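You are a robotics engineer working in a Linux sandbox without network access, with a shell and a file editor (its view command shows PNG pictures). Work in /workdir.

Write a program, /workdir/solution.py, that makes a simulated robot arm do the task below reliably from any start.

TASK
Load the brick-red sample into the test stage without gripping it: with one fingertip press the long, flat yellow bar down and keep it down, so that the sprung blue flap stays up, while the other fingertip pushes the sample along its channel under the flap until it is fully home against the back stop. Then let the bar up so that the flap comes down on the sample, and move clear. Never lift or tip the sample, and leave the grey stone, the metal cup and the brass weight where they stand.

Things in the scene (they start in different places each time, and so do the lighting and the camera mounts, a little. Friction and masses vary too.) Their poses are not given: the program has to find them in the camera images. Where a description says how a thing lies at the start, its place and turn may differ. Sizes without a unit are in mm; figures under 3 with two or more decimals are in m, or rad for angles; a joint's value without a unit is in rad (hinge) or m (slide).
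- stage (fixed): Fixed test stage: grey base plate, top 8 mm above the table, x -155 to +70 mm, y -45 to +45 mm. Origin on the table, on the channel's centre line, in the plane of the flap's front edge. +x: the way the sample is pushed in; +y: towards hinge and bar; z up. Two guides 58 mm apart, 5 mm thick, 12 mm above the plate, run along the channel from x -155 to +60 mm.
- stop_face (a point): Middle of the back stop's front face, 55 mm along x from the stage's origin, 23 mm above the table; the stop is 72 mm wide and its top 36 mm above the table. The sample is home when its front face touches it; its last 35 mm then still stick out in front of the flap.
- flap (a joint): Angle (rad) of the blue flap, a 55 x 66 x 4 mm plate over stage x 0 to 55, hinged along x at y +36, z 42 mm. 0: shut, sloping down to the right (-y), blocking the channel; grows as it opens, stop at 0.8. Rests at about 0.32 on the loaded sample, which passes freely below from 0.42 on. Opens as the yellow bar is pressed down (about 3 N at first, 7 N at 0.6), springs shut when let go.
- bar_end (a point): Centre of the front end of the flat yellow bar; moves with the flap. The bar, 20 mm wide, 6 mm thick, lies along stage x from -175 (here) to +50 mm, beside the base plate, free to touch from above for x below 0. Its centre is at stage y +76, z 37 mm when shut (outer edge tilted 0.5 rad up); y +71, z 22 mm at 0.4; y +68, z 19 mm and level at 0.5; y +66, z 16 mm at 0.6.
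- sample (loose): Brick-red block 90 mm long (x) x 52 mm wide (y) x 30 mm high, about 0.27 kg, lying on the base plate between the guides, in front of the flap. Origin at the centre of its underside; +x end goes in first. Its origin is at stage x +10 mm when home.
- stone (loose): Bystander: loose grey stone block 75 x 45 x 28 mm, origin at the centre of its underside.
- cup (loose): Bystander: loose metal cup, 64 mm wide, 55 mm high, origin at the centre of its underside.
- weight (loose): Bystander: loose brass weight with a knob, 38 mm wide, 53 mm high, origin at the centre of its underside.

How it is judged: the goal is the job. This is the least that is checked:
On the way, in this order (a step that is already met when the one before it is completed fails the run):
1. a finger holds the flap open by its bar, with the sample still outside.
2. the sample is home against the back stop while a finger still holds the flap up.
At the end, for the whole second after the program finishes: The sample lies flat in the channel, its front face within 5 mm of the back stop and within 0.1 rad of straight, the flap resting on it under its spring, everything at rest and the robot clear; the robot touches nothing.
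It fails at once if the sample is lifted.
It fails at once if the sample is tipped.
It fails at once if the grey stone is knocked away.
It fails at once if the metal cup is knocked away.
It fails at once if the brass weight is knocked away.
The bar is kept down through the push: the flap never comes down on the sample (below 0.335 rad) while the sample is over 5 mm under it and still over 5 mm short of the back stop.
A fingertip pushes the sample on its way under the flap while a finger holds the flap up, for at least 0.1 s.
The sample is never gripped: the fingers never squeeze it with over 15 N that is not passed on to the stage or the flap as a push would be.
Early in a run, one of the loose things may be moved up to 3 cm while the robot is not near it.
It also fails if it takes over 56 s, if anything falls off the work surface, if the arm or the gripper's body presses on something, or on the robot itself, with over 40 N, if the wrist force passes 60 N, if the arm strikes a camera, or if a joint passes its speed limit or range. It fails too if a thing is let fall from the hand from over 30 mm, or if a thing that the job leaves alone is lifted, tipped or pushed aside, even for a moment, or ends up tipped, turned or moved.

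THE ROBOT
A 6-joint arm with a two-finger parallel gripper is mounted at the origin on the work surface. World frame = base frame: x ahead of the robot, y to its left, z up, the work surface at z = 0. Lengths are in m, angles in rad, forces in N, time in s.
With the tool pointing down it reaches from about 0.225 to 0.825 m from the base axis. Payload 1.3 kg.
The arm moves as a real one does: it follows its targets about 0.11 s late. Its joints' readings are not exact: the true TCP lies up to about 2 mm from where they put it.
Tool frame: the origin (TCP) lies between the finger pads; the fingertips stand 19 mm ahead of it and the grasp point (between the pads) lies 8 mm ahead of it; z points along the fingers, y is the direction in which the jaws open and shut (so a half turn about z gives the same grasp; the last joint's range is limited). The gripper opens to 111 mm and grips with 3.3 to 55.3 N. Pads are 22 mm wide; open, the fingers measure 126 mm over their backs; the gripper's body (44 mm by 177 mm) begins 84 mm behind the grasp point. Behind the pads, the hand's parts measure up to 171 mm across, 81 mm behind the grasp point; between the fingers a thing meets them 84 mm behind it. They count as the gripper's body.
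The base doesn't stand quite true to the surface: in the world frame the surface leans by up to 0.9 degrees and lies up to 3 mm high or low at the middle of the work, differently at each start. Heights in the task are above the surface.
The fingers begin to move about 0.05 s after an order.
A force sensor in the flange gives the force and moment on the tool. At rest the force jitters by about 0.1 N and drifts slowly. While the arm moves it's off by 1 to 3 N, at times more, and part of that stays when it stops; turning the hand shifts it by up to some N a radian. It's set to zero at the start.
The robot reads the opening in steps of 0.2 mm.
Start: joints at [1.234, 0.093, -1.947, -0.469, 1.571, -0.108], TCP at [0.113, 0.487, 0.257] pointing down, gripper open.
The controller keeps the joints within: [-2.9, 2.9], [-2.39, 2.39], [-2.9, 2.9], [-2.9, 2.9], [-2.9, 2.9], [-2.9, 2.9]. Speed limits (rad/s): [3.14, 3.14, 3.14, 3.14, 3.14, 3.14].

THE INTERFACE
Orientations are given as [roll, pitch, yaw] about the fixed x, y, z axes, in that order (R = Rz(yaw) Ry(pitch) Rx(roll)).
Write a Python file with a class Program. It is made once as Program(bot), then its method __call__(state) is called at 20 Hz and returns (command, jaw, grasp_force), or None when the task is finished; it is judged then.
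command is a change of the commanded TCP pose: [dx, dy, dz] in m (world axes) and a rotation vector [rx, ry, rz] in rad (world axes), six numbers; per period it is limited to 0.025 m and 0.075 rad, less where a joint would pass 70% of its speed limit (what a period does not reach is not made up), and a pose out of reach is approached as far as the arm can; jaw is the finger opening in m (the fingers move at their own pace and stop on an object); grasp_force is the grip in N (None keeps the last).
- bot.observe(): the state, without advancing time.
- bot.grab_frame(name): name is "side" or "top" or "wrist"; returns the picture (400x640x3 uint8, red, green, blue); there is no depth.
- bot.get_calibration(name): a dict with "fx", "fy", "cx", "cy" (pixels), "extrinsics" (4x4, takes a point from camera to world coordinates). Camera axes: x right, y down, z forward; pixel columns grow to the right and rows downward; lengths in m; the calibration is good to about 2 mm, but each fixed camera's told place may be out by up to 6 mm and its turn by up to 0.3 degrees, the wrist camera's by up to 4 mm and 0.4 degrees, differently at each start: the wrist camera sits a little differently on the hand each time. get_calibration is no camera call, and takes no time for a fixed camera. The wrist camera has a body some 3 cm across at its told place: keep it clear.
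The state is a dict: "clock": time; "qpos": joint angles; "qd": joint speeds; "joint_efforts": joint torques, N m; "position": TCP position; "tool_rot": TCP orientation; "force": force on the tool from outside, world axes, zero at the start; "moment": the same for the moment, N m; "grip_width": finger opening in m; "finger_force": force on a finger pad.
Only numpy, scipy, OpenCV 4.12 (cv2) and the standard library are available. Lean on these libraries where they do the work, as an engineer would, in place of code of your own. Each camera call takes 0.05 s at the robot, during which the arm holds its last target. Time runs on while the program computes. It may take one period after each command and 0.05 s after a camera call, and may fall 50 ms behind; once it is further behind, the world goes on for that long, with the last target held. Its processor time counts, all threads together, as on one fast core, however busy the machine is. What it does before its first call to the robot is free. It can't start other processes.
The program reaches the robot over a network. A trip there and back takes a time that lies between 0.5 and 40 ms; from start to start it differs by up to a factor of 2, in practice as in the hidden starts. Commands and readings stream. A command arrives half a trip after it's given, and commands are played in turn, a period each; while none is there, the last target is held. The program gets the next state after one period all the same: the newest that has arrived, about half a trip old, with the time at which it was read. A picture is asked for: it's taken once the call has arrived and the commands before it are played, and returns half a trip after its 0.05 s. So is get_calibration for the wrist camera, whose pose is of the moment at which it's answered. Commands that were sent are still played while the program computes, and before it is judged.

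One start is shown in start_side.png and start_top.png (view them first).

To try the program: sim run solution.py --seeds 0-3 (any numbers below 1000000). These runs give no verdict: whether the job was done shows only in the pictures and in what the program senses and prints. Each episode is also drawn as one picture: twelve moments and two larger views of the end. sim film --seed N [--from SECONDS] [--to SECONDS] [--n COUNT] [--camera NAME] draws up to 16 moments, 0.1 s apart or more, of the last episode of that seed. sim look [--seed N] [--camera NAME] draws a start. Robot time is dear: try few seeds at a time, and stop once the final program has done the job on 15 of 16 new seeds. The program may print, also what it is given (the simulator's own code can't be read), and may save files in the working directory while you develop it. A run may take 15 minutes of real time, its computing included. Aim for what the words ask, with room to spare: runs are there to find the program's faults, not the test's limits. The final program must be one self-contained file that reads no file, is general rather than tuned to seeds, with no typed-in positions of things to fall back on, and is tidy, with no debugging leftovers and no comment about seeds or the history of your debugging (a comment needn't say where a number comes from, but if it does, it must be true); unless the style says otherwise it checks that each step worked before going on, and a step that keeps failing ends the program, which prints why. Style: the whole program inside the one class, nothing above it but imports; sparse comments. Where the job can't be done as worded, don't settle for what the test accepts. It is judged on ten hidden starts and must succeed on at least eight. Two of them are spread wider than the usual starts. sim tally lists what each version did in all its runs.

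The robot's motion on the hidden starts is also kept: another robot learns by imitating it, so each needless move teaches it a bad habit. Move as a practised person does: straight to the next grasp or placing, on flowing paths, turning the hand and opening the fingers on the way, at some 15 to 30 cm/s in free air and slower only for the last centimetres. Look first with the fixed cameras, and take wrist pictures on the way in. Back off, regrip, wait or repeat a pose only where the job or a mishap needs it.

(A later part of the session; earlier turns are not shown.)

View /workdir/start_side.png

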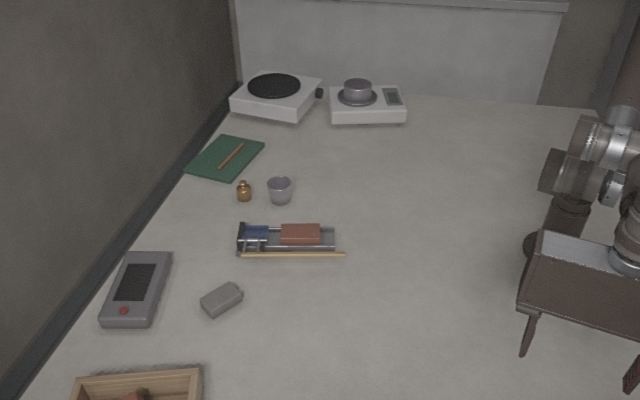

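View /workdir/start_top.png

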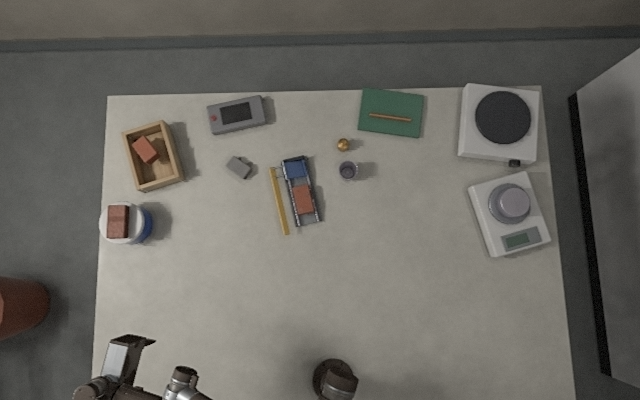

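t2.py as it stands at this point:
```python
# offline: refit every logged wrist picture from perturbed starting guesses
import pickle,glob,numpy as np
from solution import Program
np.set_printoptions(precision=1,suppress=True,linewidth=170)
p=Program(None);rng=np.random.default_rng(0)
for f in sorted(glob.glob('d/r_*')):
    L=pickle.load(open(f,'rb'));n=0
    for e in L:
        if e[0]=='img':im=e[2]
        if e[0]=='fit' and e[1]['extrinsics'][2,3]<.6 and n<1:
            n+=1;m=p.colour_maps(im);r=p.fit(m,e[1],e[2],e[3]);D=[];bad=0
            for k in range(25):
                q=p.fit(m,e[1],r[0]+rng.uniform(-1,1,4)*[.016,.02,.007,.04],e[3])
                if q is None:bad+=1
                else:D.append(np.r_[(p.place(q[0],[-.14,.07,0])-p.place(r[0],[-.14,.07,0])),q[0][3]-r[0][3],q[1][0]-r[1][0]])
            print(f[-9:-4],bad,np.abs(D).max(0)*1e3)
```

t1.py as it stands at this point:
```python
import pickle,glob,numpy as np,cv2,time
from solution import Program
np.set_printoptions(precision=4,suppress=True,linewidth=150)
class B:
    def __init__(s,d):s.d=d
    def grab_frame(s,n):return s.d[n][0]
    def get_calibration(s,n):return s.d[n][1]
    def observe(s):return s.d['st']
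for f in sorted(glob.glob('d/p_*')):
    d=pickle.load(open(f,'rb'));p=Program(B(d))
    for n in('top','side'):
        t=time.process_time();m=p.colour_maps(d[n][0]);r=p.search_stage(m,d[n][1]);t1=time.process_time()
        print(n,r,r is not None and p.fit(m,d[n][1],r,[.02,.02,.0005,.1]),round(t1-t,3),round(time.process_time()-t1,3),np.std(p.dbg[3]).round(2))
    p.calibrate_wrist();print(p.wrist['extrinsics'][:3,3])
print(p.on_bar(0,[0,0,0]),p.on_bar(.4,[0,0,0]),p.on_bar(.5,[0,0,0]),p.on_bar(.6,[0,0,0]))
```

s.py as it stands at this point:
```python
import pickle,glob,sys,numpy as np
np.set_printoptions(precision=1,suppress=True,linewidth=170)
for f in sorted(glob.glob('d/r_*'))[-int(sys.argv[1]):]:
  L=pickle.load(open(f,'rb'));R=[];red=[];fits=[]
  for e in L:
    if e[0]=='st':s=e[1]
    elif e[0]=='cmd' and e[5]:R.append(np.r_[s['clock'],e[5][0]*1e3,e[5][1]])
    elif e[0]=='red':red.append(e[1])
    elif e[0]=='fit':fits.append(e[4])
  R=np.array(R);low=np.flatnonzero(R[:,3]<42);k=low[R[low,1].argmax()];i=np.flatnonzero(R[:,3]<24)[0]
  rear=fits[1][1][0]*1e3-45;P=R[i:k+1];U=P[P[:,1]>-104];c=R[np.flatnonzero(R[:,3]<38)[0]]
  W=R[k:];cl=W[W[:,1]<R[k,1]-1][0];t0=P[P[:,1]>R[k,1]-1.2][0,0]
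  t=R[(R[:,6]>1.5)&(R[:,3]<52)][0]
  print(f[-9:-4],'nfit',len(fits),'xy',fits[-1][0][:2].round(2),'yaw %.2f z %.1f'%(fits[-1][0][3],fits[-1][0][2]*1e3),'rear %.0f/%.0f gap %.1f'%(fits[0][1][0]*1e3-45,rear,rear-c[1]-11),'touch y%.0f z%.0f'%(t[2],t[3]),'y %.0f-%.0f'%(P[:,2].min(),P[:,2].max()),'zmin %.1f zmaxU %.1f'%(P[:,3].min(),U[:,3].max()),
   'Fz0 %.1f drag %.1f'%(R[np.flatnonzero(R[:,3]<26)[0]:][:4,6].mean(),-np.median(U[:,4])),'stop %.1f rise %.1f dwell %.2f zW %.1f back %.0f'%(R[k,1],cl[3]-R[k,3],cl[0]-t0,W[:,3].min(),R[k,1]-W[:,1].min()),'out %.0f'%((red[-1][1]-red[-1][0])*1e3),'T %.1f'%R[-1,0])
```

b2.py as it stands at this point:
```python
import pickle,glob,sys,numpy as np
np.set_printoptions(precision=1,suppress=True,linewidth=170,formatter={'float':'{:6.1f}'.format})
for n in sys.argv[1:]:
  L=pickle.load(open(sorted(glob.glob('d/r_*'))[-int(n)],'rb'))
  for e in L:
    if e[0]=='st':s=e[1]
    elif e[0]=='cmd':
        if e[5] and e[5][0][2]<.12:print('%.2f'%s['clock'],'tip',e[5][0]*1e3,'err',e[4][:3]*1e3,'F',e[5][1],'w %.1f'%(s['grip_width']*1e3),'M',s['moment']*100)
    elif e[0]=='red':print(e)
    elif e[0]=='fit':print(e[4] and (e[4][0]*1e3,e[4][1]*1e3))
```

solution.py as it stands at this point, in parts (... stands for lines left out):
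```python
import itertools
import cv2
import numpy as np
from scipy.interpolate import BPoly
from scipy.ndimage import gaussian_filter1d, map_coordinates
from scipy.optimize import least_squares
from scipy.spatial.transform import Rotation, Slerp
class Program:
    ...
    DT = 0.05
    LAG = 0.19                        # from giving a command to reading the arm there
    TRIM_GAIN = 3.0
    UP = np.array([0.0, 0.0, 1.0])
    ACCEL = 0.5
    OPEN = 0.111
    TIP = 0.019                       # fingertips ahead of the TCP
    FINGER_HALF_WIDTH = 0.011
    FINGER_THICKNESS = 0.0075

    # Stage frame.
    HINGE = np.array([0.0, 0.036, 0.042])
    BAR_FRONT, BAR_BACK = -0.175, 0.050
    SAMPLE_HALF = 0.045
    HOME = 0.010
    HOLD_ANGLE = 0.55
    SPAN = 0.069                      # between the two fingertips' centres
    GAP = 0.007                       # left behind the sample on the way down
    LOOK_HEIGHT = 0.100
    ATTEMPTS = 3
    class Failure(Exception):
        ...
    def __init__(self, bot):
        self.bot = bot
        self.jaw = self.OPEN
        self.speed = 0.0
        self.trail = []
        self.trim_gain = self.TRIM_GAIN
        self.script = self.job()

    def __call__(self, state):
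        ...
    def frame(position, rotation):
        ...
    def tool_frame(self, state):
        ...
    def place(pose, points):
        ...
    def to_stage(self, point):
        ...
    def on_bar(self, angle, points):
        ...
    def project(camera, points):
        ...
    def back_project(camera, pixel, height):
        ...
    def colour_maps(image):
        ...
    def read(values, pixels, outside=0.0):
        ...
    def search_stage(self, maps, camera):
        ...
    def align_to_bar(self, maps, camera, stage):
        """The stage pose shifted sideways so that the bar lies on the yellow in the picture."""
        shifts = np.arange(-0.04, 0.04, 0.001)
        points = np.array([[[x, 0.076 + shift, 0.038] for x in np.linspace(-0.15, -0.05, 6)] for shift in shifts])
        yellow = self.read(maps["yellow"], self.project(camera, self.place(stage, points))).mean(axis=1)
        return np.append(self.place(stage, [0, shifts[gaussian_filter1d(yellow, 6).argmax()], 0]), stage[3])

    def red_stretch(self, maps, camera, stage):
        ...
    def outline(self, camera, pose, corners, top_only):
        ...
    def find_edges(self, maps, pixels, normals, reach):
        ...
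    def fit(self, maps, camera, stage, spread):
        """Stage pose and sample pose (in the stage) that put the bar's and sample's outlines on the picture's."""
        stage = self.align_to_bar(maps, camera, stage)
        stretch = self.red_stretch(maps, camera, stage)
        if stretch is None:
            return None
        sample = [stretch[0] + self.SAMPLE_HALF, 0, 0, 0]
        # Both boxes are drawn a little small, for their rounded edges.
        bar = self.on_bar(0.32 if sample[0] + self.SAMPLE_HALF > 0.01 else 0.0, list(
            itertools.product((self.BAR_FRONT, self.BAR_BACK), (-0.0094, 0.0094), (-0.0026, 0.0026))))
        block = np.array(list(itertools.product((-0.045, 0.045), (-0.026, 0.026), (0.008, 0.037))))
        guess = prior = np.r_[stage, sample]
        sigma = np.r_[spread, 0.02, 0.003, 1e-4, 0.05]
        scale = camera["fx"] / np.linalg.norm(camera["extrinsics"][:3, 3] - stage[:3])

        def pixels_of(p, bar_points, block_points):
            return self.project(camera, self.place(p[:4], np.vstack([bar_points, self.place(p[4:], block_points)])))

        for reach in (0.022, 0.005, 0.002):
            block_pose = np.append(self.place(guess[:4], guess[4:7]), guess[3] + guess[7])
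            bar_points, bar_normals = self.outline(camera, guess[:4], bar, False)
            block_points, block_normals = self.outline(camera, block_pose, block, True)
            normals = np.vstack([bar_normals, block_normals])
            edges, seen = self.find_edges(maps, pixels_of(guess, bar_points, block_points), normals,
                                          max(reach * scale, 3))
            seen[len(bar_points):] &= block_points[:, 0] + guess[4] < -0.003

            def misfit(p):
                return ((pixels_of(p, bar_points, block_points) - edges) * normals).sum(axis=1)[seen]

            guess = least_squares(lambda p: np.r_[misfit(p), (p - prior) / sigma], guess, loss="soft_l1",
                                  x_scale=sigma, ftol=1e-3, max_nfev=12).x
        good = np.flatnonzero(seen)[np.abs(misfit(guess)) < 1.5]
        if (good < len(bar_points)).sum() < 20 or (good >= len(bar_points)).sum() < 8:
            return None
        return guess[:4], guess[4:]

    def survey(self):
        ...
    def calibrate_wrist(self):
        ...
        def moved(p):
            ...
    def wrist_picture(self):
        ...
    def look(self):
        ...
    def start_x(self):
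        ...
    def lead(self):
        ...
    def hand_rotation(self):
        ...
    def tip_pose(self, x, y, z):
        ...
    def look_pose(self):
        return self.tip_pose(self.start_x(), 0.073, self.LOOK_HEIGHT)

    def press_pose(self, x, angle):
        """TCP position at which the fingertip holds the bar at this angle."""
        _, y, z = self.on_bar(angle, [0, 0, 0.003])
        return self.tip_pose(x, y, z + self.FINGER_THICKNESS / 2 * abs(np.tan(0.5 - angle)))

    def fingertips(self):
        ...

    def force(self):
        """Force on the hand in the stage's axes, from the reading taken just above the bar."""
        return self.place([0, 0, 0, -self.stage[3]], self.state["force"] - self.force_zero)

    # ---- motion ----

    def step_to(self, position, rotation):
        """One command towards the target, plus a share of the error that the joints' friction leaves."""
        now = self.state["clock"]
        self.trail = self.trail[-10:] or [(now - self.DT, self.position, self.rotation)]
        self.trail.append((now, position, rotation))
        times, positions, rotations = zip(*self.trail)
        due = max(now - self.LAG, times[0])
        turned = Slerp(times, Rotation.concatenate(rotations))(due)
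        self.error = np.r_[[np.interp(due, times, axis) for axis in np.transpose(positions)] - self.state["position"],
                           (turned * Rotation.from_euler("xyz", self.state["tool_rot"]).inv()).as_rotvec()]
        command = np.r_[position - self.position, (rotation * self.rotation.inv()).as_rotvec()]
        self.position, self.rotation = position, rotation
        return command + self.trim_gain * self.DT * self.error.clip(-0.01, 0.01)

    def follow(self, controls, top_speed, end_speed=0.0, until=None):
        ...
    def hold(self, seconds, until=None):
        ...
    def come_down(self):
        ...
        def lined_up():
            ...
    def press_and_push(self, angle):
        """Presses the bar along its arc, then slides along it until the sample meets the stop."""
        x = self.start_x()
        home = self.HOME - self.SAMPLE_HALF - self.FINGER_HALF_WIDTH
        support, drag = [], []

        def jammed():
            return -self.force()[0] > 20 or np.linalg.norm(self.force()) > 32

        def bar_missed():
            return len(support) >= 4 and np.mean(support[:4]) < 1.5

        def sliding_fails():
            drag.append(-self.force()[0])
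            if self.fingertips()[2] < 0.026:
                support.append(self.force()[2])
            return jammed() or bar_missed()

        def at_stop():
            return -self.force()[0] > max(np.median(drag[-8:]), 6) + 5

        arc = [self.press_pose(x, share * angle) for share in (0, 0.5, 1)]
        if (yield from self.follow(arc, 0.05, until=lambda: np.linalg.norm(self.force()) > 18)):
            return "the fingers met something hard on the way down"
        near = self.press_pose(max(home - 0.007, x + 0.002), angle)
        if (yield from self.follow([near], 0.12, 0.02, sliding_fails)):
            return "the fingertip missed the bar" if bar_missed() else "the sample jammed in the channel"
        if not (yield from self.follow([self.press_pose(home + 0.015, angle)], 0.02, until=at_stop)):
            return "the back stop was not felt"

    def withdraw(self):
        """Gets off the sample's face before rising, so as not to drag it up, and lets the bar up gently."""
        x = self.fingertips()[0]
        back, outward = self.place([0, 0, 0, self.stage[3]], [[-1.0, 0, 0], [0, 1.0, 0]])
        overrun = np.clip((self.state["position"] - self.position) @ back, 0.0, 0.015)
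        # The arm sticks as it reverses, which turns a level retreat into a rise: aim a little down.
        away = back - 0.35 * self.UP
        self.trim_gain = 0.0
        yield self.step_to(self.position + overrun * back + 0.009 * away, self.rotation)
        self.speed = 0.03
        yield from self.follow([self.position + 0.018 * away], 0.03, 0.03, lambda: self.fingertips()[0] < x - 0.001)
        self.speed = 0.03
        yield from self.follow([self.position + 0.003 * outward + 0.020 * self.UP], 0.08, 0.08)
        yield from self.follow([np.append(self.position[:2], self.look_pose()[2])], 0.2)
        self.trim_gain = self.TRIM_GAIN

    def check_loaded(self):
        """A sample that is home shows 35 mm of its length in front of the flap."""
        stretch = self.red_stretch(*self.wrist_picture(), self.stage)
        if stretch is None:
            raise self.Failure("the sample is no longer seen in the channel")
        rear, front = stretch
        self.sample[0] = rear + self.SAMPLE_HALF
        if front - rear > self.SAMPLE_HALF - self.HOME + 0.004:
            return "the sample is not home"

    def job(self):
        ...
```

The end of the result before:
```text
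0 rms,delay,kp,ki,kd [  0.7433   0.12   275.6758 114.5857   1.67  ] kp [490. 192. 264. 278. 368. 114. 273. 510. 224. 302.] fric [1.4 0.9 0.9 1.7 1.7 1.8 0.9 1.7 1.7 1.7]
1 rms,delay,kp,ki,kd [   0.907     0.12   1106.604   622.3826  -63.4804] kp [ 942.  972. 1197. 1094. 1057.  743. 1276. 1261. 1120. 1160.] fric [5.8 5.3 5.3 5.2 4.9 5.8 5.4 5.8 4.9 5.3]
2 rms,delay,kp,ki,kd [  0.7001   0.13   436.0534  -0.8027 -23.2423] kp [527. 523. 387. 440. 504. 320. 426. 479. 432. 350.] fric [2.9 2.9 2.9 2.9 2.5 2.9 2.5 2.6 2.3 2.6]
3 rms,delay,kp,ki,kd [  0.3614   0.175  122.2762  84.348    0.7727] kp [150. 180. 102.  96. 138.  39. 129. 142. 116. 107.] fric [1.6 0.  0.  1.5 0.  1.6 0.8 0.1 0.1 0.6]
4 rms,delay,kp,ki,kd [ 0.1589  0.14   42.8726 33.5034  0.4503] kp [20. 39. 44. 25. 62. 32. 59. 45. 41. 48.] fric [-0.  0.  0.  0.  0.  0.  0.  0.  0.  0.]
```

```bash
cd /workdir; python3 - <<'E'
s=open('solution.py').read()
s=s.replace('''    # Stage frame.
''','''    # Each joint's axis, the link after it, and how far its target must lead before it breaks free.
    AXES = np.array([[0, 0, 1], [0, 1, 0], [0, -1, 0], [0, 1, 0], [0, 0, 1], [0, -1, 0]])
    LINKS = np.array([[0, 0, 0.206], [0, 0, 0.411], [0, 0, 0.337], [0, 0.054, 0.158], [0, -0.205, 0], [0, 0, 0]])
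    STICTION = np.array([0.0055, 0.004, 0.0055, 0.004, 0.0, 0.0])

    # Stage frame.
''')
s=s.replace("        self.trim_gain = self.TRIM_GAIN\n        self.script","        self.slack = np.zeros(6)\n        self.script")
s=s.replace('''    def step_to(self, position, rotation):
        """One command towards the target, plus a share of the error that the joints' friction leaves."""''','''    def jacobian(self):
        rotation, point, axes, origins = Rotation.identity(), np.zeros(3), [], []
        for axis, link, angle in zip(self.AXES, self.LINKS, self.state["qpos"]):
            axes.append(rotation.apply(axis))
            origins.append(point)
            rotation = rotation * Rotation.from_rotvec(axis * angle)
            point = point + rotation.apply(link)
        return np.hstack([np.cross(axes, point - np.array(origins)), axes]).T

    def take_up_slack(self, command):
        """Extra motion that carries a reversing joint across its friction band."""
        jacobian, before = self.jacobian(), self.slack
        self.slack = np.clip(before + 5 * np.linalg.solve(jacobian, command), -self.STICTION, self.STICTION)
        return jacobian @ (self.slack - before)

    def step_to(self, position, rotation):
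        """One command towards the target, with allowance for friction and a share of the tracking error."""''')
s=s.replace("command + self.trim_gain * self.DT","command + self.take_up_slack(command) + self.TRIM_GAIN * self.DT")
s=s.replace('''        _, y, z = self.on_bar(angle, [0, 0, 0.003])
        return self.tip_pose(x, y, z + self.FINGER''','''        _, y, z = self.on_bar(angle, [0, 0, 0])
        return self.tip_pose(x, y - 0.0005, z + 0.003 + self.FINGER''')
s=s.replace("self.start_x(), 0.073,","self.start_x(), 0.075,")
s=s.replace('''        arc = [self.press_pose(x, share * angle) for share in (0, 0.5, 1)]
        if (yield from self.follow(arc, 0.05, until=lambda: np.linalg.norm(self.force()) > 18)):
            return "the fingers met something hard on the way down"
        near = self.press_pose(max(home - 0.007, x + 0.002), angle)
        if (yield from self.follow([near], 0.12, 0.02, sliding_fails)):''','''        # The press curves into the push, and is complete while the sample is still well short of the flap.
        nose = self.sample[0] + self.SAMPLE_HALF
        pressed = x + np.clip(self.GAP - nose - 0.012, 0.002, 0.016)
        arc = [self.press_pose(x, 0.4 * angle), self.press_pose(x, angle), self.press_pose(pressed, angle)]
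        if (yield from self.follow(arc, 0.05, 0.05, lambda: np.linalg.norm(self.force()) > 20)):
            return "the fingers met something hard on the way down"
        near = self.press_pose(max(home - 0.007, pressed + 0.002), angle)
        if (yield from self.follow([near], 0.08, 0.02, sliding_fails)):''')
a=s.index("        # The arm sticks as it");b=s.index("    def check_loaded")
s=s[:a]+'''        # The drag on the bar turns a level retreat into a rise, so aim a little down.
        away = back - 0.3 * self.UP
        yield self.step_to(self.position + overrun * back + 0.003 * away, self.rotation)
        self.speed = 0.03
        yield from self.follow([self.position + 0.012 * away], 0.03, 0.03, lambda: self.fingertips()[0] < x - 0.001)
        self.speed = 0.03
        yield from self.follow([self.position + 0.006 * outward + 0.018 * self.UP], 0.07, 0.07)
        yield from self.follow([np.append(self.position[:2], self.look_pose()[2])], 0.2)

'''+s[b:]
s=s.replace('''        """The stage pose shifted sideways so that the bar lies on the yellow in the picture."""
        shifts = np.arange(-0.04, 0.04, 0.001)
        points = np.array([[[x, 0.076 + shift, 0.038] for x in np.linspace(-0.15, -0.05, 6)] for shift in shifts])
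        yellow = self.read(maps["yellow"], self.project(camera, self.place(stage, points))).mean(axis=1)
        return np.append(self.place(stage, [0, shifts[gaussian_filter1d(yellow, 6).argmax()], 0]), stage[3])
''','''        """The stage pose shifted so that the bar, and its front end, lie on the yellow in the picture."""
        shifts = np.arange(-0.04, 0.04, 0.001)
        dx, dy = np.meshgrid(shifts, shifts, indexing="ij")
        points = np.dstack([self.BAR_FRONT + dx, 0.076 + dy, np.full_like(dx, 0.038)])
        yellow = self.read(maps["yellow"], self.project(camera, self.place(stage, points)))
        across = gaussian_filter1d(yellow[-15:].mean(axis=0), 6).argmax()
        along = gaussian_filter1d(gaussian_filter1d(yellow, 3, axis=1)[:, across], 3, order=1).argmax()
        return np.append(self.place(stage, [shifts[along], shifts[across], 0]), stage[3])
''').replace("(0.022, 0.005, 0.002)","(0.012, 0.005, 0.002)")
open('solution.py','w').write(s)
E
OMP_NUM_THREADS=1 python3 t2.py; OMP_NUM_THREADS=1 python3 t1.py 2>&1 | tail -3; cat solution.py wrap.py > dev.py; sim run dev.py --seeds 6-8; python3 s.py 3;  python3 b2.py 1 | cut -c1-100; python3 k2.py 1 2 3
```

```text
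48855 0 [0.1 0.  0.2 0.3 0.1]
66722 0 [0.1 0.1 0.2 0.1 0.1]
86196 0 [0.1 0.1 0.2 0.2 0.1]
61515 0 [0.1 0.1 0.2 0.1 0.1]
89844 0 [0.1 0.  0.2 1.5 0.2]
91323 0 [0.1 0.  0.1 1.3 0.2]
95150 0 [0.1 0.  0.2 0.3 0.1]
28871 0 [0.1 0.  0.1 0.1 0.1]
87668 0 [0.1 0.  0.2 0.1 0.1]
90126 0 [0.1 0.1 0.3 0.3 0.1]
53946 0 [0.1 0.  0.2 0.2 0.1]
73270 0 [0.1 0.  0.1 0.2 0.1]
31692 0 [0.1 0.  0.1 0.2 0.1]
    print(n,r,r is not None and p.fit(m,d[n][1],r,[.02,.02,.0005,.1]),round(t1-t,3),round(time.process_time()-t1,3),np.std(p.dbg[3]).round(2))
                                                                                                                           ^^^^^
AttributeError: 'Program' object has no attribute 'dbg'
seed 6: ran (8.29 s)
  peaks (forces smoothed over 0.04 s; joint_speed as a share of its limit): {'wrist_N': 21.67, 'joint_speed': 0.23}
  printed:
    The sample is home under the flap.
    /workdir/d/r_1799219751146266951.pkl
seed 7: ran (8.33 s)
  peaks (forces smoothed over 0.04 s; joint_speed as a share of its limit): {'wrist_N': 18.5, 'joint_speed': 0.25}
  printed:
    The sample is home under the flap.
    /workdir/d/r_1799219751051065323.pkl
seed 8: ran (8.05 s)
  peaks (forces smoothed over 0.04 s; joint_speed as a share of its limit): {'wrist_N': 17.32, 'joint_speed': 0.31}
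  printed:
    The sample is home under the flap.
    /workdir/d/r_1799219751527075588.pkl
seed 6 drawn, picture: /workdir/pics/film_27_6.png
seed 7 drawn, picture: /workdir/pics/film_27_7.png
seed 8 drawn, picture: /workdir/pics/film_27_8.png
3 run
65323 nfit 2 xy [0.6 0.1] yaw -0.19 z 2.1 rear -133/-133 gap 4.3 touch y79 z45 y 65-68 zmin 20.1 zmaxU 20.4 Fz0 6.7 drag 7.3 stop -44.2 rise 1.8 dwell 0.40 zW 20.2 back 19 out 35 T 6.9
66951 nfit 2 xy [0.6 0. ] yaw -0.09 z 0.9 rear -109/-110 gap 4.6 touch y79 z47 y 60-74 zmin 19.6 zmaxU 23.1 Fz0 11.0 drag 5.7 stop -45.7 rise 1.4 dwell 0.65 zW 20.3 back 28 out 36 T 6.9
75588 nfit 2 xy [0.6 0.1] yaw 0.20 z -0.6 rear -113/-115 gap 5.6 touch y77 z46 y 63-67 zmin 19.9 zmaxU 20.1 Fz0 7.2 drag 7.0 stop -45.1 rise 2.6 dwell 0.40 zW 20.0 back 19 out 34 T 6.6
('red', (np.float64(-0.12399999999999994), np.float64(-0.01999999999999985)))
(array([ 593.6,  138.9,   -0.1,  207.1]), array([ -68.4,   -0.4,    0.0,   -5.5]))
('red', (np.float64(-0.11499999999999994), np.float64(-0.024999999999999856)))
(array([ 593.3,  142.8,   -0.6,  200.8]), array([ -69.6,   -0.5,    0.0,   -3.6]))
2.50 tip [-129.0   66.9  109.1] err [  -3.8    2.8   -3.6] F [   0.0    0.0    0.0] w 111.1 M [  -0.
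2.64 tip [-130.1   66.8  104.4] err [  -2.8    3.0   -3.9] F [   0.0    0.0    0.0] w 111.1 M [  -4.
2.69 tip [-129.1   67.2  103.1] err [  -3.7    2.6   -4.4] F [   0.0    0.0    0.0] w 110.7 M [  -1.
2.74 tip [-127.5   67.6  101.0] err [  -5.0    2.0   -4.1] F [   0.0    0.0    0.0] w 106.7 M [ -12.
2.79 tip [-128.7   71.3   95.4] err [  -3.3   -1.2   -0.9] F [   0.0    0.0    0.0] w 100.0 M [  -5.
2.84 tip [-130.2   75.6   89.3] err [  -1.2   -4.4    0.2] F [   0.0    0.0    0.0] w 92.5 M [  -2.6
2.89 tip [-131.0   79.6   83.9] err [   0.1   -7.4    0.7] F [   0.0    0.0    0.0] w 84.6 M [  -1.9
2.94 tip [-131.9   83.2   78.6] err [   1.5  -10.0    1.1] F [   0.0    0.0    0.0] w 76.8 M [  -1.9
2.99 tip [-132.6   85.5   73.4] err [   2.5  -11.4    1.3] F [   0.0    0.0    0.0] w 68.9 M [   9.3
3.04 tip [-132.7   82.7   68.4] err [   1.9   -8.3    1.4] F [   0.0    0.0    0.0] w 64.0 M [  -3.4
3.09 tip [-132.8   81.1   63.5] err [   1.6   -6.4    1.2] F [   0.0    0.0    0.0] w 62.4 M [  -1.5
3.14 tip [-132.8   80.9   58.7] err [   1.5   -5.9    1.1] F [   0.0    0.0    0.0] w 61.8 M [  -0.2
3.19 tip [-133.0   80.4   53.9] err [   1.5   -5.2    0.8] F [   0.0    0.0    0.0] w 61.6 M [  -1.3
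3.24 tip [-133.4   79.8   49.7] err [   1.8   -4.5    0.4] F [   0.0    0.0    0.0] w 61.6 M [  -3.1
3.29 tip [-133.9   79.0   47.2] err [   2.0   -3.5   -0.0] F [  -0.7   -0.1    0.1] w 61.6 M [  -3.0
3.34 tip [-133.3   78.2   46.6] err [   1.3   -2.9    0.5] F [  -0.1   -0.2    1.0] w 61.4 M [  -0.7
3.39 tip [-132.5   77.3   46.0] err [   0.4   -2.1    0.8] F [  -0.3   -0.3    1.7] w 61.4 M [  -0.1
3.44 tip [-132.3   76.0   44.2] err [  -0.0   -1.2    1.2] F [  -0.5    0.7    1.3] w 61.4 M [  -2.0
3.49 tip [-132.3   75.4   41.8] err [  -0.1   -0.8    1.1] F [  -1.1    1.4    2.0] w 61.4 M [  21.4
3.54 tip [-131.4   72.5   39.8] err [  -1.3    1.3    0.7] F [  -0.9    0.7    2.6] w 61.4 M [  14.8
3.59 tip [-131.1   70.8   37.5] err [  -1.7    2.4    0.5] F [  -0.7    0.4    3.8] w 61.4 M [  19.0
3.64 tip [-131.1   69.7   35.1] err [  -1.7    2.7    0.6] F [  -1.1    1.0    4.0] w 61.6 M [  23.4
3.69 tip [-131.1   68.9   32.6] err [  -1.4    2.8    0.7] F [  -1.1    1.2    4.0] w 61.6 M [  28.9
3.74 tip [-131.0   68.0   30.1] err [  -1.1    3.0    0.8] F [  -1.9    0.9    4.9] w 61.6 M [  28.6
3.79 tip [-131.0   67.0   27.6] err [  -0.4    3.3    1.1] F [  -3.0    0.8    5.7] w 61.6 M [  19.1
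3.84 tip [-130.7   65.7   25.2] err [   0.1    3.8    1.4] F [  -5.1   -0.4    6.0] w 61.4 M [  -2.0
3.89 tip [-128.9   64.6   23.6] err [  -0.3    3.9    1.1] F [  -5.8   -0.4    6.4] w 61.4 M [  -8.3
3.94 tip [-126.5   64.1   22.7] err [  -0.9    3.6    0.4] F [  -6.1   -0.6    7.6] w 61.4 M [ -14.4
3.99 tip [-124.8   63.5   21.5] err [  -0.6    3.7    0.3] F [  -8.1   -0.8    8.7] w 61.4 M [ -30.3
4.04 tip [-122.7   63.3   20.8] err [  -0.3    3.6    0.2] F [  -8.9   -0.4    9.8] w 61.4 M [ -33.0
4.09 tip [-120.3   63.5   20.3] err [  -0.1    3.2    0.2] F [  -9.2   -0.3    9.6] w 61.4 M [ -30.1
4.14 tip [-117.4   63.8   20.0] err [  -0.3    2.8    0.3] F [  -9.0   -0.6    9.3] w 61.4 M [ -24.8
4.19 tip [-113.7   64.3   19.9] err [  -0.1    2.3    0.4] F [  -8.5   -0.4    8.7] w 61.4 M [ -17.3
4.24 tip [-109.5   64.9   20.0] err [  -0.1    1.8    0.3] F [  -8.2   -0.3    8.1] w 61.4 M [ -11.0
4.29 tip [-105.4   65.2   20.0] err [  -0.1    1.5    0.3] F [  -7.3   -0.2    7.8] w 61.4 M [  -7.5
4.34 tip [-101.3   65.5   20.0] err [  -0.2    1.2    0.3] F [  -7.3    0.6    7.5] w 61.4 M [  -7.7
4.39 tip [ -97.2   65.6   20.0] err [  -0.2    1.1    0.3] F [  -7.4    0.9    8.1] w 61.4 M [  -4.2
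4.44 tip [ -93.1   65.7   20.0] err [  -0.3    1.0    0.3] F [  -7.3   -0.1    7.8] w 61.4 M [  -3.6
4.49 tip [ -89.1   65.8   20.1] err [  -0.3    0.9    0.3] F [  -7.5   -0.3    7.6] w 61.4 M [  -2.1
4.54 tip [ -85.0   65.8   20.0] err [  -0.4    0.8    0.3] F [  -7.2    0.8    7.5] w 61.4 M [  -1.8
4.59 tip [ -81.1   65.9   20.0] err [  -0.3    0.8    0.3] F [  -7.3    0.8    8.2] w 61.4 M [  -0.6
4.64 tip [ -77.1   65.9   20.0] err [  -0.3    0.8    0.3] F [  -7.0    0.1    7.6] w 61.4 M [  -2.6
4.69 tip [ -73.2   66.1   20.0] err [  -0.2    0.6    0.3] F [  -7.0    0.3    7.7] w 61.4 M [  -4.1
4.74 tip [ -69.2   66.2   19.9] err [  -0.1    0.5    0.4] F [  -6.7    0.3    6.7] w 61.4 M [  -4.5
4.79 tip [ -65.2   66.4   20.0] err [  -0.1    0.3    0.3] F [  -7.2    0.2    6.9] w 61.4 M [  -4.0
4.84 tip [ -61.2   66.6   20.0] err [  -0.0    0.1    0.3] F [  -6.3    0.7    7.3] w 61.4 M [  -2.9
4.89 tip [ -57.7   66.8   20.0] err [   0.3   -0.0    0.3] F [  -6.3   -0.1    6.8] w 61.4 M [  -1.5
4.94 tip [ -54.9   66.9   20.1] err [   0.6   -0.1    0.2] F [  -6.5    0.8    7.0] w 61.4 M [   1.7
4.99 tip [ -53.2   67.0   20.1] err [   0.4   -0.2    0.2] F [  -7.1    0.2    6.8] w 61.4 M [  -0.6
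5.04 tip [ -51.9   66.9   20.1] err [   0.2   -0.2    0.2] F [  -6.9    0.1    7.0] w 61.4 M [  -1.2
5.09 tip [ -50.8   67.0   20.1] err [   0.1   -0.2    0.2] F [  -7.0    0.2    7.0] w 61.4 M [  -2.2
5.14 tip [ -49.7   66.9   20.1] err [  -0.0   -0.2    0.2] F [  -6.8    0.0    6.7] w 61.4 M [  -2.0
5.19 tip [ -48.7   67.0   20.1] err [  -0.0   -0.3    0.2] F [  -6.8    0.1    6.8] w 61.4 M [  -1.7
5.24 tip [ -47.7   66.9   20.1] err [  -0.0   -0.2    0.2] F [  -6.6    0.4    6.6] w 61.4 M [   0.1
5.29 tip [ -46.8   67.0   20.1] err [   0.0   -0.3    0.2] F [  -6.6    0.4    6.4] w 61.4 M [   1.0
5.34 tip [ -45.8   66.9   20.0] err [   0.1   -0.2    0.3] F [  -8.5    0.2    8.4] w 61.4 M [  -6.9
5.39 tip [ -45.8   66.9   20.0] err [   0.9   -0.0    0.3] F [ -13.1    0.7   12.0] w 61.4 M [ -26.4
5.44 tip [ -45.6   66.9   19.9] err [   1.8    0.1    0.4] F [ -14.6    0.6   13.3] w 61.4 M [ -33.1
5.49 tip [ -45.1   67.1   20.0] err [   2.3    0.0    0.3] F [ -11.1    1.1   10.4] w 61.4 M [ -16.1
5.54 tip [ -45.2   67.1   20.0] err [   1.9   -0.0    0.1] F [  -4.3    0.8    5.8] w 61.4 M [  20.4
5.59 tip [ -45.2   67.4   20.5] err [  -3.5   -1.3   -1.2] F [  -0.1    1.6    4.3] w 61.6 M [  48.2
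5.64 tip [ -45.2   67.9   21.3] err [  -4.6   -2.2   -2.4] F [   1.9    2.1    4.0] w 61.6 M [  61.6
5.69 tip [ -45.7   67.9   22.0] err [  -5.5   -2.3   -3.5] F [   3.1    2.0    4.4] w 61.6 M [  66.3
5.74 tip [ -46.8   67.7   22.6] err [  -5.8   -2.2   -4.6] F [   3.3    1.5    5.2] w 61.6 M [  60.4
5.79 tip [ -48.7   67.1   22.7] err [  -5.5   -1.6   -5.1] F [   5.0    1.4    5.7] w 61.6 M [  55.8
5.84 tip [ -51.0   66.6   22.5] err [  -4.8   -1.0   -5.3] F [   4.4    0.6    5.3] w 61.6 M [  45.8
5.89 tip [ -52.7   66.7   23.1] err [  -4.3   -0.8   -5.8] F [   3.5    0.7    4.9] w 61.6 M [  44.3
5.94 tip [ -53.9   67.3   24.8] err [  -3.2   -0.3   -4.7] F [   3.0    0.2    4.8] w 61.6 M [  42.3
5.99 tip [ -54.6   68.5   27.4] err [  -2.6   -0.3   -4.0] F [   3.7   -1.4    4.0] w 61.4 M [  15.2
6.04 tip [ -56.5   69.5   29.6] err [  -0.8    0.1   -2.9] F [  -0.1   -0.9    1.5] w 61.4 M [  -0.8
6.09 tip [ -58.9   70.8   30.2] err [   1.4    0.2   -0.1] F [   0.2   -1.9    0.8] w 61.4 M [ -10.0
6.14 tip [ -60.9   75.7   31.3] err [   4.1   -2.9    1.8] F [  -0.9   -0.7    0.2] w 61.4 M [  -1.0
6.19 tip [ -62.1   79.6   33.9] err [   5.8   -5.9    1.8] F [  -0.6    0.8    0.4] w 61.4 M [   7.0
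6.24 tip [ -63.2   81.1   38.3] err [   7.2   -7.2    2.4] F [  -0.4   -0.1    0.9] w 61.4 M [  -2.6
6.29 tip [ -64.3   83.4   43.9] err [   8.7   -9.2    3.1] F [  -0.8    0.0    0.1] w 61.4 M [  -1.2
6.34 tip [ -64.2   84.3   51.3] err [   8.8   -9.9    3.2] F [   0.5    1.2    0.4] w 61.4 M [   1.6
6.39 tip [ -63.1   81.0   60.1] err [   7.1   -7.2    3.0] F [  -0.5   -0.1    0.6] w 61.4 M [  -2.8
6.44 tip [ -61.6   80.0   69.3] err [   5.5   -6.5    2.8] F [  -0.6   -0.6    1.2] w 61.4 M [  -0.8
6.49 tip [ -60.2   80.1   77.6] err [   4.2   -6.7    2.2] F [  -0.2   -0.5    1.6] w 61.4 M [  -2.6
6.54 tip [ -59.3   79.7   84.6] err [   3.2   -6.5    1.7] F [  -0.6   -0.6    0.8] w 61.4 M [  -1.0
6.59 tip [ -58.5   79.0   90.3] err [   2.4   -5.8    1.3] F [  -0.0   -0.3    0.8] w 61.4 M [  -2.0
('red', (np.float64(-0.033999999999999864), np.float64(1.6653345369377348e-16)))
6.64 tip [ -54.9   75.6  100.9] err [   2.4   -5.8    1.3] F [  -0.2   -0.2    1.2] w 61.4 M [  -2.2
0.00018124920520898533
0.00018124503737892194
0.0001812497289917763
```

View /workdir/z.png

```bash
cd /workdir; python3 b2.py 2 | cut -c1-125
```

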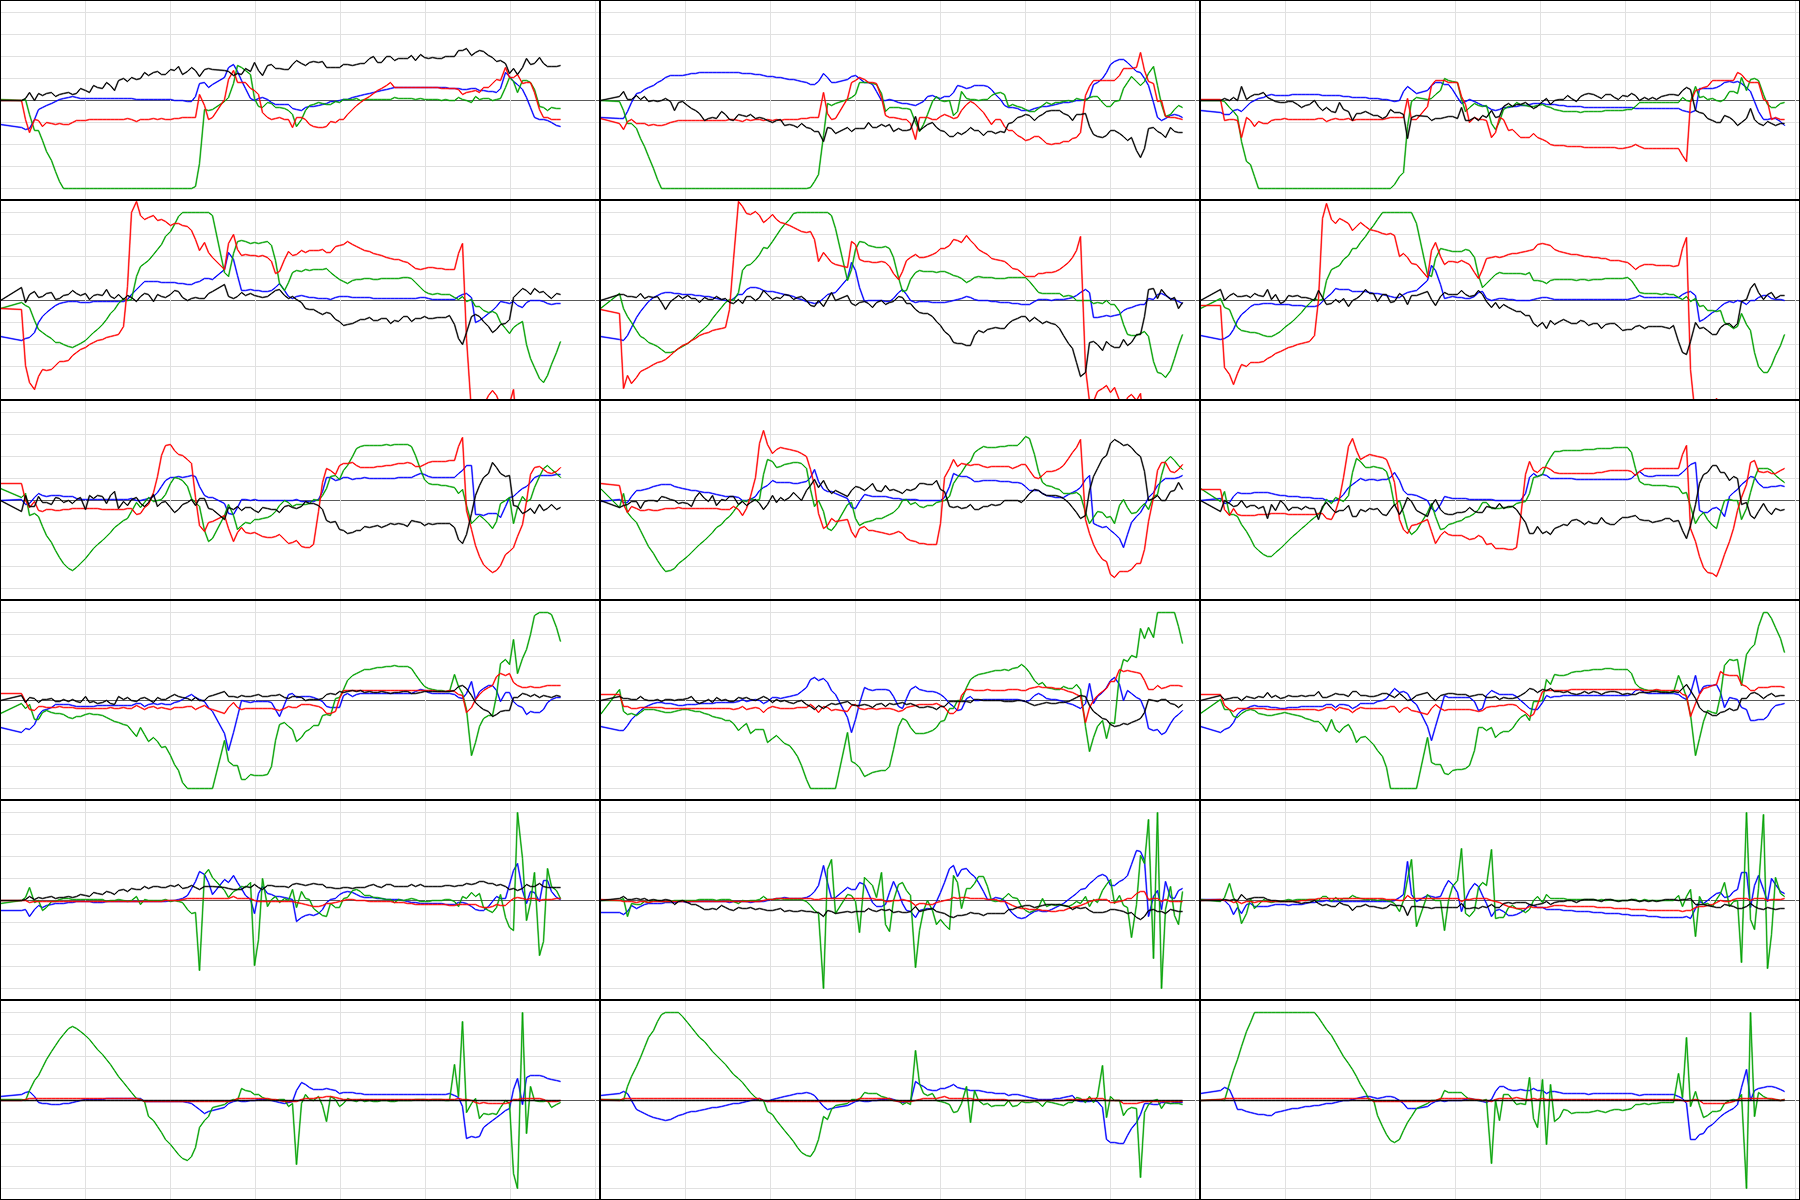

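```text
('red', (np.float64(-0.11899999999999994), np.float64(-0.014999999999999847)))
(array([ 621.1,   25.1,   -0.1,  -82.8]), array([ -63.7,   -0.1,    0.0,   -6.8]))
('red', (np.float64(-0.10999999999999993), np.float64(-0.01899999999999985)))
(array([ 620.1,   25.8,    0.9,  -91.4]), array([ -64.6,   -0.2,    0.0,   -2.7]))
2.77 tip [-127.8   72.3  105.1] err [   1.8    0.8   -1.9] F [   0.0    0.0    0.0] w 111.1 M [ -18.7   -4.1   16.1]
2.91 tip [-127.6   72.4  102.4] err [   1.6    0.7   -2.9] F [   0.0    0.0    0.0] w 111.1 M [ -18.7   -3.1   17.7]
2.96 tip [-126.1   73.1  101.5] err [   0.1    0.2   -4.1] F [   0.0    0.0    0.0] w 109.9 M [ -17.2   -5.4   16.8]
3.01 tip [-125.0   73.8   98.2] err [  -1.0   -0.3   -2.7] F [   0.0    0.0    0.0] w 104.6 M [ -16.0   -9.9   17.2]
3.06 tip [-126.0   74.2   92.3] err [  -0.2   -0.7    0.7] F [   0.0    0.0    0.0] w 97.6 M [ -16.7   -4.6   17.8]
3.11 tip [-127.1   76.2   86.4] err [   0.5   -2.5    1.6] F [   0.0    0.0    0.0] w 89.9 M [ -18.9   -3.1   18.6]
3.16 tip [-127.8   79.1   81.1] err [   0.7   -5.1    1.9] F [   0.0    0.0    0.0] w 82.0 M [ -19.9   -5.6   20.1]
3.21 tip [-128.7   81.8   76.0] err [   1.0   -7.5    2.0] F [   0.0    0.0    0.0] w 74.1 M [ -16.7   -5.3   17.2]
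3.26 tip [-129.4   84.0   71.1] err [   1.3   -9.5    2.0] F [   0.0    0.0    0.0] w 66.7 M [ -14.6   -3.6   18.5]
3.31 tip [-129.9   85.8   66.3] err [   1.5  -11.0    1.7] F [   0.0    0.0    0.0] w 63.2 M [ -15.2   -4.5   19.2]
3.36 tip [-129.8   84.9   61.6] err [   1.4  -10.0    1.5] F [   0.0    0.0    0.0] w 62.2 M [ -18.6   -5.2   17.3]
3.41 tip [-129.3   82.3   56.9] err [   1.1   -7.4    1.2] F [   0.0    0.0    0.0] w 61.8 M [ -18.3   -4.0   18.2]
3.46 tip [-129.2   80.1   52.6] err [   1.1   -5.3    0.6] F [   0.0    0.0    0.0] w 61.6 M [ -24.4   -5.3   16.8]
3.51 tip [-129.5   80.0   49.4] err [   1.4   -5.1   -0.4] F [   0.0    0.0    0.0] w 61.6 M [ -17.8   -5.7   18.7]
3.56 tip [-129.4   80.0   48.3] err [   1.3   -5.0   -1.1] F [  -0.5   -0.5    0.3] w 61.6 M [ -17.7   -4.6   16.1]
3.61 tip [-128.5   79.8   48.1] err [   0.4   -4.7   -0.9] F [  -0.5   -0.5    1.4] w 61.4 M [ -18.5   -5.9   18.5]
3.66 tip [-127.8   79.2   47.1] err [  -0.2   -4.0   -0.2] F [  -0.8   -0.3    1.6] w 61.4 M [ -18.1   -4.1   17.1]
3.71 tip [-127.2   77.9   45.3] err [  -0.6   -2.8    0.1] F [  -1.3    1.9    2.6] w 61.4 M [   8.8    0.5   22.4]
3.76 tip [-126.1   73.4   42.9] err [  -1.3    1.3    0.0] F [  -0.5   -0.4    3.1] w 61.4 M [  -2.5   -1.5   19.0]
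3.81 tip [-125.5   69.8   40.3] err [  -1.6    4.3    0.2] F [  -0.7   -0.0    3.2] w 61.4 M [   2.4    1.2   19.8]
3.86 tip [-125.2   67.3   37.7] err [  -1.7    6.2    0.4] F [  -0.9    0.5    3.2] w 61.4 M [   5.9    5.2   18.4]
3.91 tip [-125.1   66.2   35.2] err [  -1.6    6.6    0.4] F [  -1.3    0.9    3.9] w 61.4 M [  10.5   10.9   20.7]
3.96 tip [-125.0   65.5   32.8] err [  -1.3    6.5    0.5] F [  -1.0   -0.2    4.7] w 61.4 M [  -7.5   18.9   22.1]
4.01 tip [-125.0   64.6   30.5] err [  -1.0    6.5    0.5] F [  -3.3   -1.1    6.2] w 61.4 M [ -18.0   55.5   28.4]
4.06 tip [-125.0   63.3   27.9] err [  -0.3    6.8    0.8] F [  -4.5   -1.7    7.8] w 61.4 M [ -18.7   79.7   33.0]
4.11 tip [-124.9   61.7   25.4] err [   0.6    7.4    1.1] F [  -7.9   -3.3    9.6] w 61.4 M [ -32.3  149.4   42.4]
4.16 tip [-124.2   60.6   23.5] err [   1.2    7.6    1.1] F [  -9.2   -3.7   11.4] w 61.4 M [ -42.8  180.3   46.9]
4.21 tip [-122.3   60.5   22.1] err [   0.9    7.1    0.8] F [  -9.2   -2.8   11.5] w 61.4 M [ -17.1  175.1   44.1]
4.26 tip [-120.2   60.5   21.2] err [   0.8    6.5    0.4] F [  -9.4   -3.2   11.5] w 61.4 M [ -25.5  174.6   42.2]
4.31 tip [-117.9   61.6   20.9] err [   0.7    5.1   -0.1] F [  -9.6   -2.6   11.8] w 61.4 M [ -25.5  178.0   43.0]
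4.36 tip [-115.2   62.7   20.6] err [   0.3    3.8   -0.2] F [  -9.1   -1.7   11.7] w 61.4 M [ -18.6  175.0   35.0]
4.41 tip [-112.1   63.9   20.2] err [  -0.1    2.7    0.1] F [  -8.7   -2.1    9.6] w 61.4 M [ -18.7  157.9   36.7]
4.46 tip [-108.5   65.3   19.9] err [  -0.0    1.3    0.4] F [  -8.1   -2.0    8.5] w 61.4 M [ -17.3  149.1   37.4]
4.51 tip [-104.7   66.9   19.8] err [   0.0   -0.2    0.5] F [  -7.7   -2.8    8.8] w 61.4 M [ -18.9  140.0   36.3]
4.56 tip [-100.8   68.5   19.8] err [  -0.0   -1.7    0.5] F [  -7.3   -1.9    7.9] w 61.4 M [ -10.5  131.6   34.8]
4.61 tip [ -97.0   69.6   19.7] err [   0.1   -2.8    0.6] F [  -7.0   -1.8    7.6] w 61.4 M [ -10.5  125.3   32.9]
4.66 tip [ -93.2   70.7   19.6] err [   0.2   -3.9    0.7] F [  -7.1   -2.1    7.5] w 61.4 M [ -12.8  122.7   33.4]
4.71 tip [ -89.5   72.0   19.6] err [   0.4   -5.2    0.7] F [  -6.8   -1.8    7.5] w 61.4 M [ -15.6  119.3   31.5]
4.76 tip [ -85.7   73.3   19.7] err [   0.5   -6.5    0.6] F [  -6.0   -1.7    7.2] w 61.4 M [ -16.3  113.6   31.5]
4.81 tip [ -81.8   74.0   19.7] err [   0.5   -7.2    0.6] F [  -5.7    0.0    6.2] w 61.4 M [   8.3  105.5   29.4]
4.86 tip [ -77.6   74.0   19.7] err [   0.4   -7.2    0.6] F [  -5.2    0.2    5.4] w 61.4 M [  18.6   93.7   30.8]
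4.91 tip [ -73.6   73.9   19.7] err [   0.4   -7.1    0.6] F [  -5.1    1.1    5.0] w 61.4 M [  24.7   94.1   31.2]
4.96 tip [ -69.5   73.5   19.7] err [   0.3   -6.6    0.6] F [  -5.3    1.3    4.8] w 61.6 M [  32.4   90.1   30.6]
5.01 tip [ -64.8   72.5   20.0] err [  -0.4   -5.6    0.3] F [  -4.5    1.8    4.6] w 61.6 M [  40.4   84.6   26.4]
5.06 tip [ -59.4   71.1   20.9] err [  -1.6   -4.1   -0.6] F [  -4.1    1.8    5.1] w 61.6 M [  40.1   70.6   27.6]
5.11 tip [ -54.5   69.5   22.1] err [  -2.4   -2.5   -1.8] F [  -2.7    1.4    4.1] w 61.6 M [  41.4   61.4   26.5]
5.16 tip [ -51.2   68.1   22.9] err [  -2.8   -1.1   -2.6] F [  -3.3    1.8    4.8] w 61.6 M [  44.9   58.5   27.5]
5.21 tip [ -49.4   67.1   23.1] err [  -3.3   -0.0   -2.9] F [  -4.3    1.9    5.4] w 61.6 M [  49.4   71.3   25.8]
5.26 tip [ -48.4   66.4   23.0] err [  -3.2    0.6   -2.7] F [  -4.6    2.3    5.3] w 61.6 M [  54.2   75.7   26.0]
5.31 tip [ -47.6   65.8   22.8] err [  -3.0    1.2   -2.5] F [  -4.8    2.5    5.5] w 61.6 M [  55.5   77.3   24.3]
5.36 tip [ -46.9   65.1   22.5] err [  -2.7    1.8   -2.2] F [  -4.9    2.5    5.7] w 61.6 M [  55.0   84.6   24.9]
5.41 tip [ -46.3   64.7   22.1] err [  -2.2    2.2   -1.8] F [  -5.7    2.3    6.6] w 61.6 M [  53.2   95.4   27.6]
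5.46 tip [ -46.0   64.2   21.7] err [  -1.6    2.5   -1.4] F [  -7.0    1.6    8.1] w 61.6 M [  46.6  126.2   29.6]
5.51 tip [ -46.0   63.8   21.1] err [  -0.6    2.8   -0.8] F [  -8.8    0.9    9.8] w 61.4 M [  36.3  164.1   30.3]
5.56 tip [ -45.9   63.4   20.6] err [   0.4    3.1   -0.3] F [ -10.6   -0.2   11.2] w 61.4 M [  30.8  200.8   33.6]
5.61 tip [ -45.7   63.2   20.3] err [   1.2    3.2   -0.0] F [ -13.6    0.2   14.4] w 61.4 M [  21.9  256.7   20.0]
5.66 tip [ -45.7   63.2   20.2] err [   2.1    3.1    0.1] F [ -16.8   -0.4   17.4] w 61.4 M [  13.1  327.7   15.1]
5.71 tip [ -45.7   63.2   20.3] err [   3.1    3.1    0.0] F [ -15.6    0.0   16.4] w 61.4 M [  16.0  311.6   14.9]
5.76 tip [ -45.8   63.2   20.3] err [   2.8    3.0   -0.2] F [  -5.9   -0.2    9.0] w 61.4 M [  13.2  100.4   18.4]
5.81 tip [ -45.8   63.5   20.7] err [  -2.6    3.3   -1.4] F [  -2.5   -0.9    7.8] w 61.4 M [   4.8   32.2   18.0]
5.86 tip [ -45.9   63.8   21.2] err [  -4.0    3.1   -2.3] F [  -1.1   -0.8    7.9] w 61.4 M [  -5.6    7.8   16.3]
5.91 tip [ -46.0   64.1   21.5] err [  -5.3    2.9   -3.1] F [   0.3   -0.8    8.4] w 61.4 M [  -9.5  -14.9   17.6]
5.96 tip [ -46.6   64.0   21.5] err [  -6.0    3.1   -3.5] F [   2.2   -0.2    6.5] w 61.4 M [   0.0  -68.6    3.2]
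6.01 tip [ -46.8   64.2   21.7] err [  -7.2    3.2   -4.1] F [   4.3    1.2    6.5] w 61.4 M [  22.3 -105.5    0.1]
6.06 tip [ -47.8   63.9   21.6] err [  -7.6    3.5   -4.4] F [   4.8    1.3    6.7] w 61.6 M [  19.8 -113.5    1.1]
6.11 tip [ -49.1   63.6   21.4] err [  -7.7    3.8   -4.7] F [   4.3    0.6    6.8] w 61.6 M [  12.6 -115.1   -1.7]
6.16 tip [ -50.3   64.1   22.3] err [  -7.8    3.5   -5.4] F [   4.8    0.2    5.4] w 61.6 M [   3.3 -105.2    1.3]
6.21 tip [ -51.7   65.7   24.6] err [  -6.5    2.7   -5.0] F [   4.1   -0.6    6.7] w 61.4 M [ -15.5 -100.5    2.3]
6.26 tip [ -54.0   67.0   27.0] err [  -4.3    2.2   -4.0] F [   3.9   -0.1    6.3] w 61.4 M [ -16.1  -90.9    3.1]
6.31 tip [ -56.9   68.2   28.8] err [  -1.5    1.7   -2.5] F [   3.6   -2.2    5.2] w 61.4 M [ -48.1  -87.4    4.2]
6.36 tip [ -59.2   70.1   31.0] err [   0.7    0.7   -1.4] F [   3.1   -3.5    5.5] w 61.4 M [ -66.5  -45.7    8.7]
6.41 tip [ -63.2   73.6   31.4] err [   4.2   -2.0    1.3] F [   2.1   -2.2    2.7] w 61.4 M [ -68.6  -46.4   20.4]
6.46 tip [ -68.5   81.3   32.4] err [   8.6   -9.1    2.9] F [  -1.3    0.2   -0.7] w 61.4 M [  -8.5   -0.1   19.1]
6.51 tip [ -70.8   83.5   36.0] err [  10.6  -11.7    4.3] F [  -0.6    0.6   -1.1] w 61.4 M [ -17.7   -6.2   17.2]
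6.56 tip [ -72.4   86.7   42.5] err [  11.9  -15.0    4.1] F [  -1.1   -0.2    0.7] w 61.4 M [ -17.3   -7.6   18.1]
6.61 tip [ -73.6   88.8   49.2] err [  12.8  -17.0    4.9] F [  -0.9   -0.5   -0.8] w 61.4 M [ -16.4   -4.3   17.5]
6.66 tip [ -72.0   84.1   57.7] err [  11.7  -12.5    5.1] F [  -1.4   -1.3    0.1] w 61.4 M [ -30.2   -3.7   16.2]
6.71 tip [ -69.6   83.5   67.1] err [   9.5  -11.6    4.7] F [  -0.6    0.6    0.9] w 61.4 M [ -16.2   -7.0   18.1]
6.76 tip [ -67.4   82.1   75.5] err [   7.4  -10.0    4.1] F [   0.0    0.1    0.4] w 61.4 M [ -14.2   -6.9   16.2]
6.81 tip [ -65.6   80.4   82.2] err [   5.9   -8.2    3.9] F [   0.4    0.0    2.2] w 61.4 M [ -15.6   -7.0   17.5]
6.86 tip [ -64.1   79.3   87.8] err [   4.5   -7.0    3.6] F [  -0.3   -0.2    1.3] w 61.4 M [ -15.7   -3.5   17.1]
('red', (np.float64(-0.034999999999999865), np.float64(0.0010000000000001674)))
6.91 tip [ -58.7   77.6   98.3] err [   4.5   -7.0    3.6] F [  -0.1   -0.1    1.5] w 61.4 M [ -14.9   -5.4   16.7]
```

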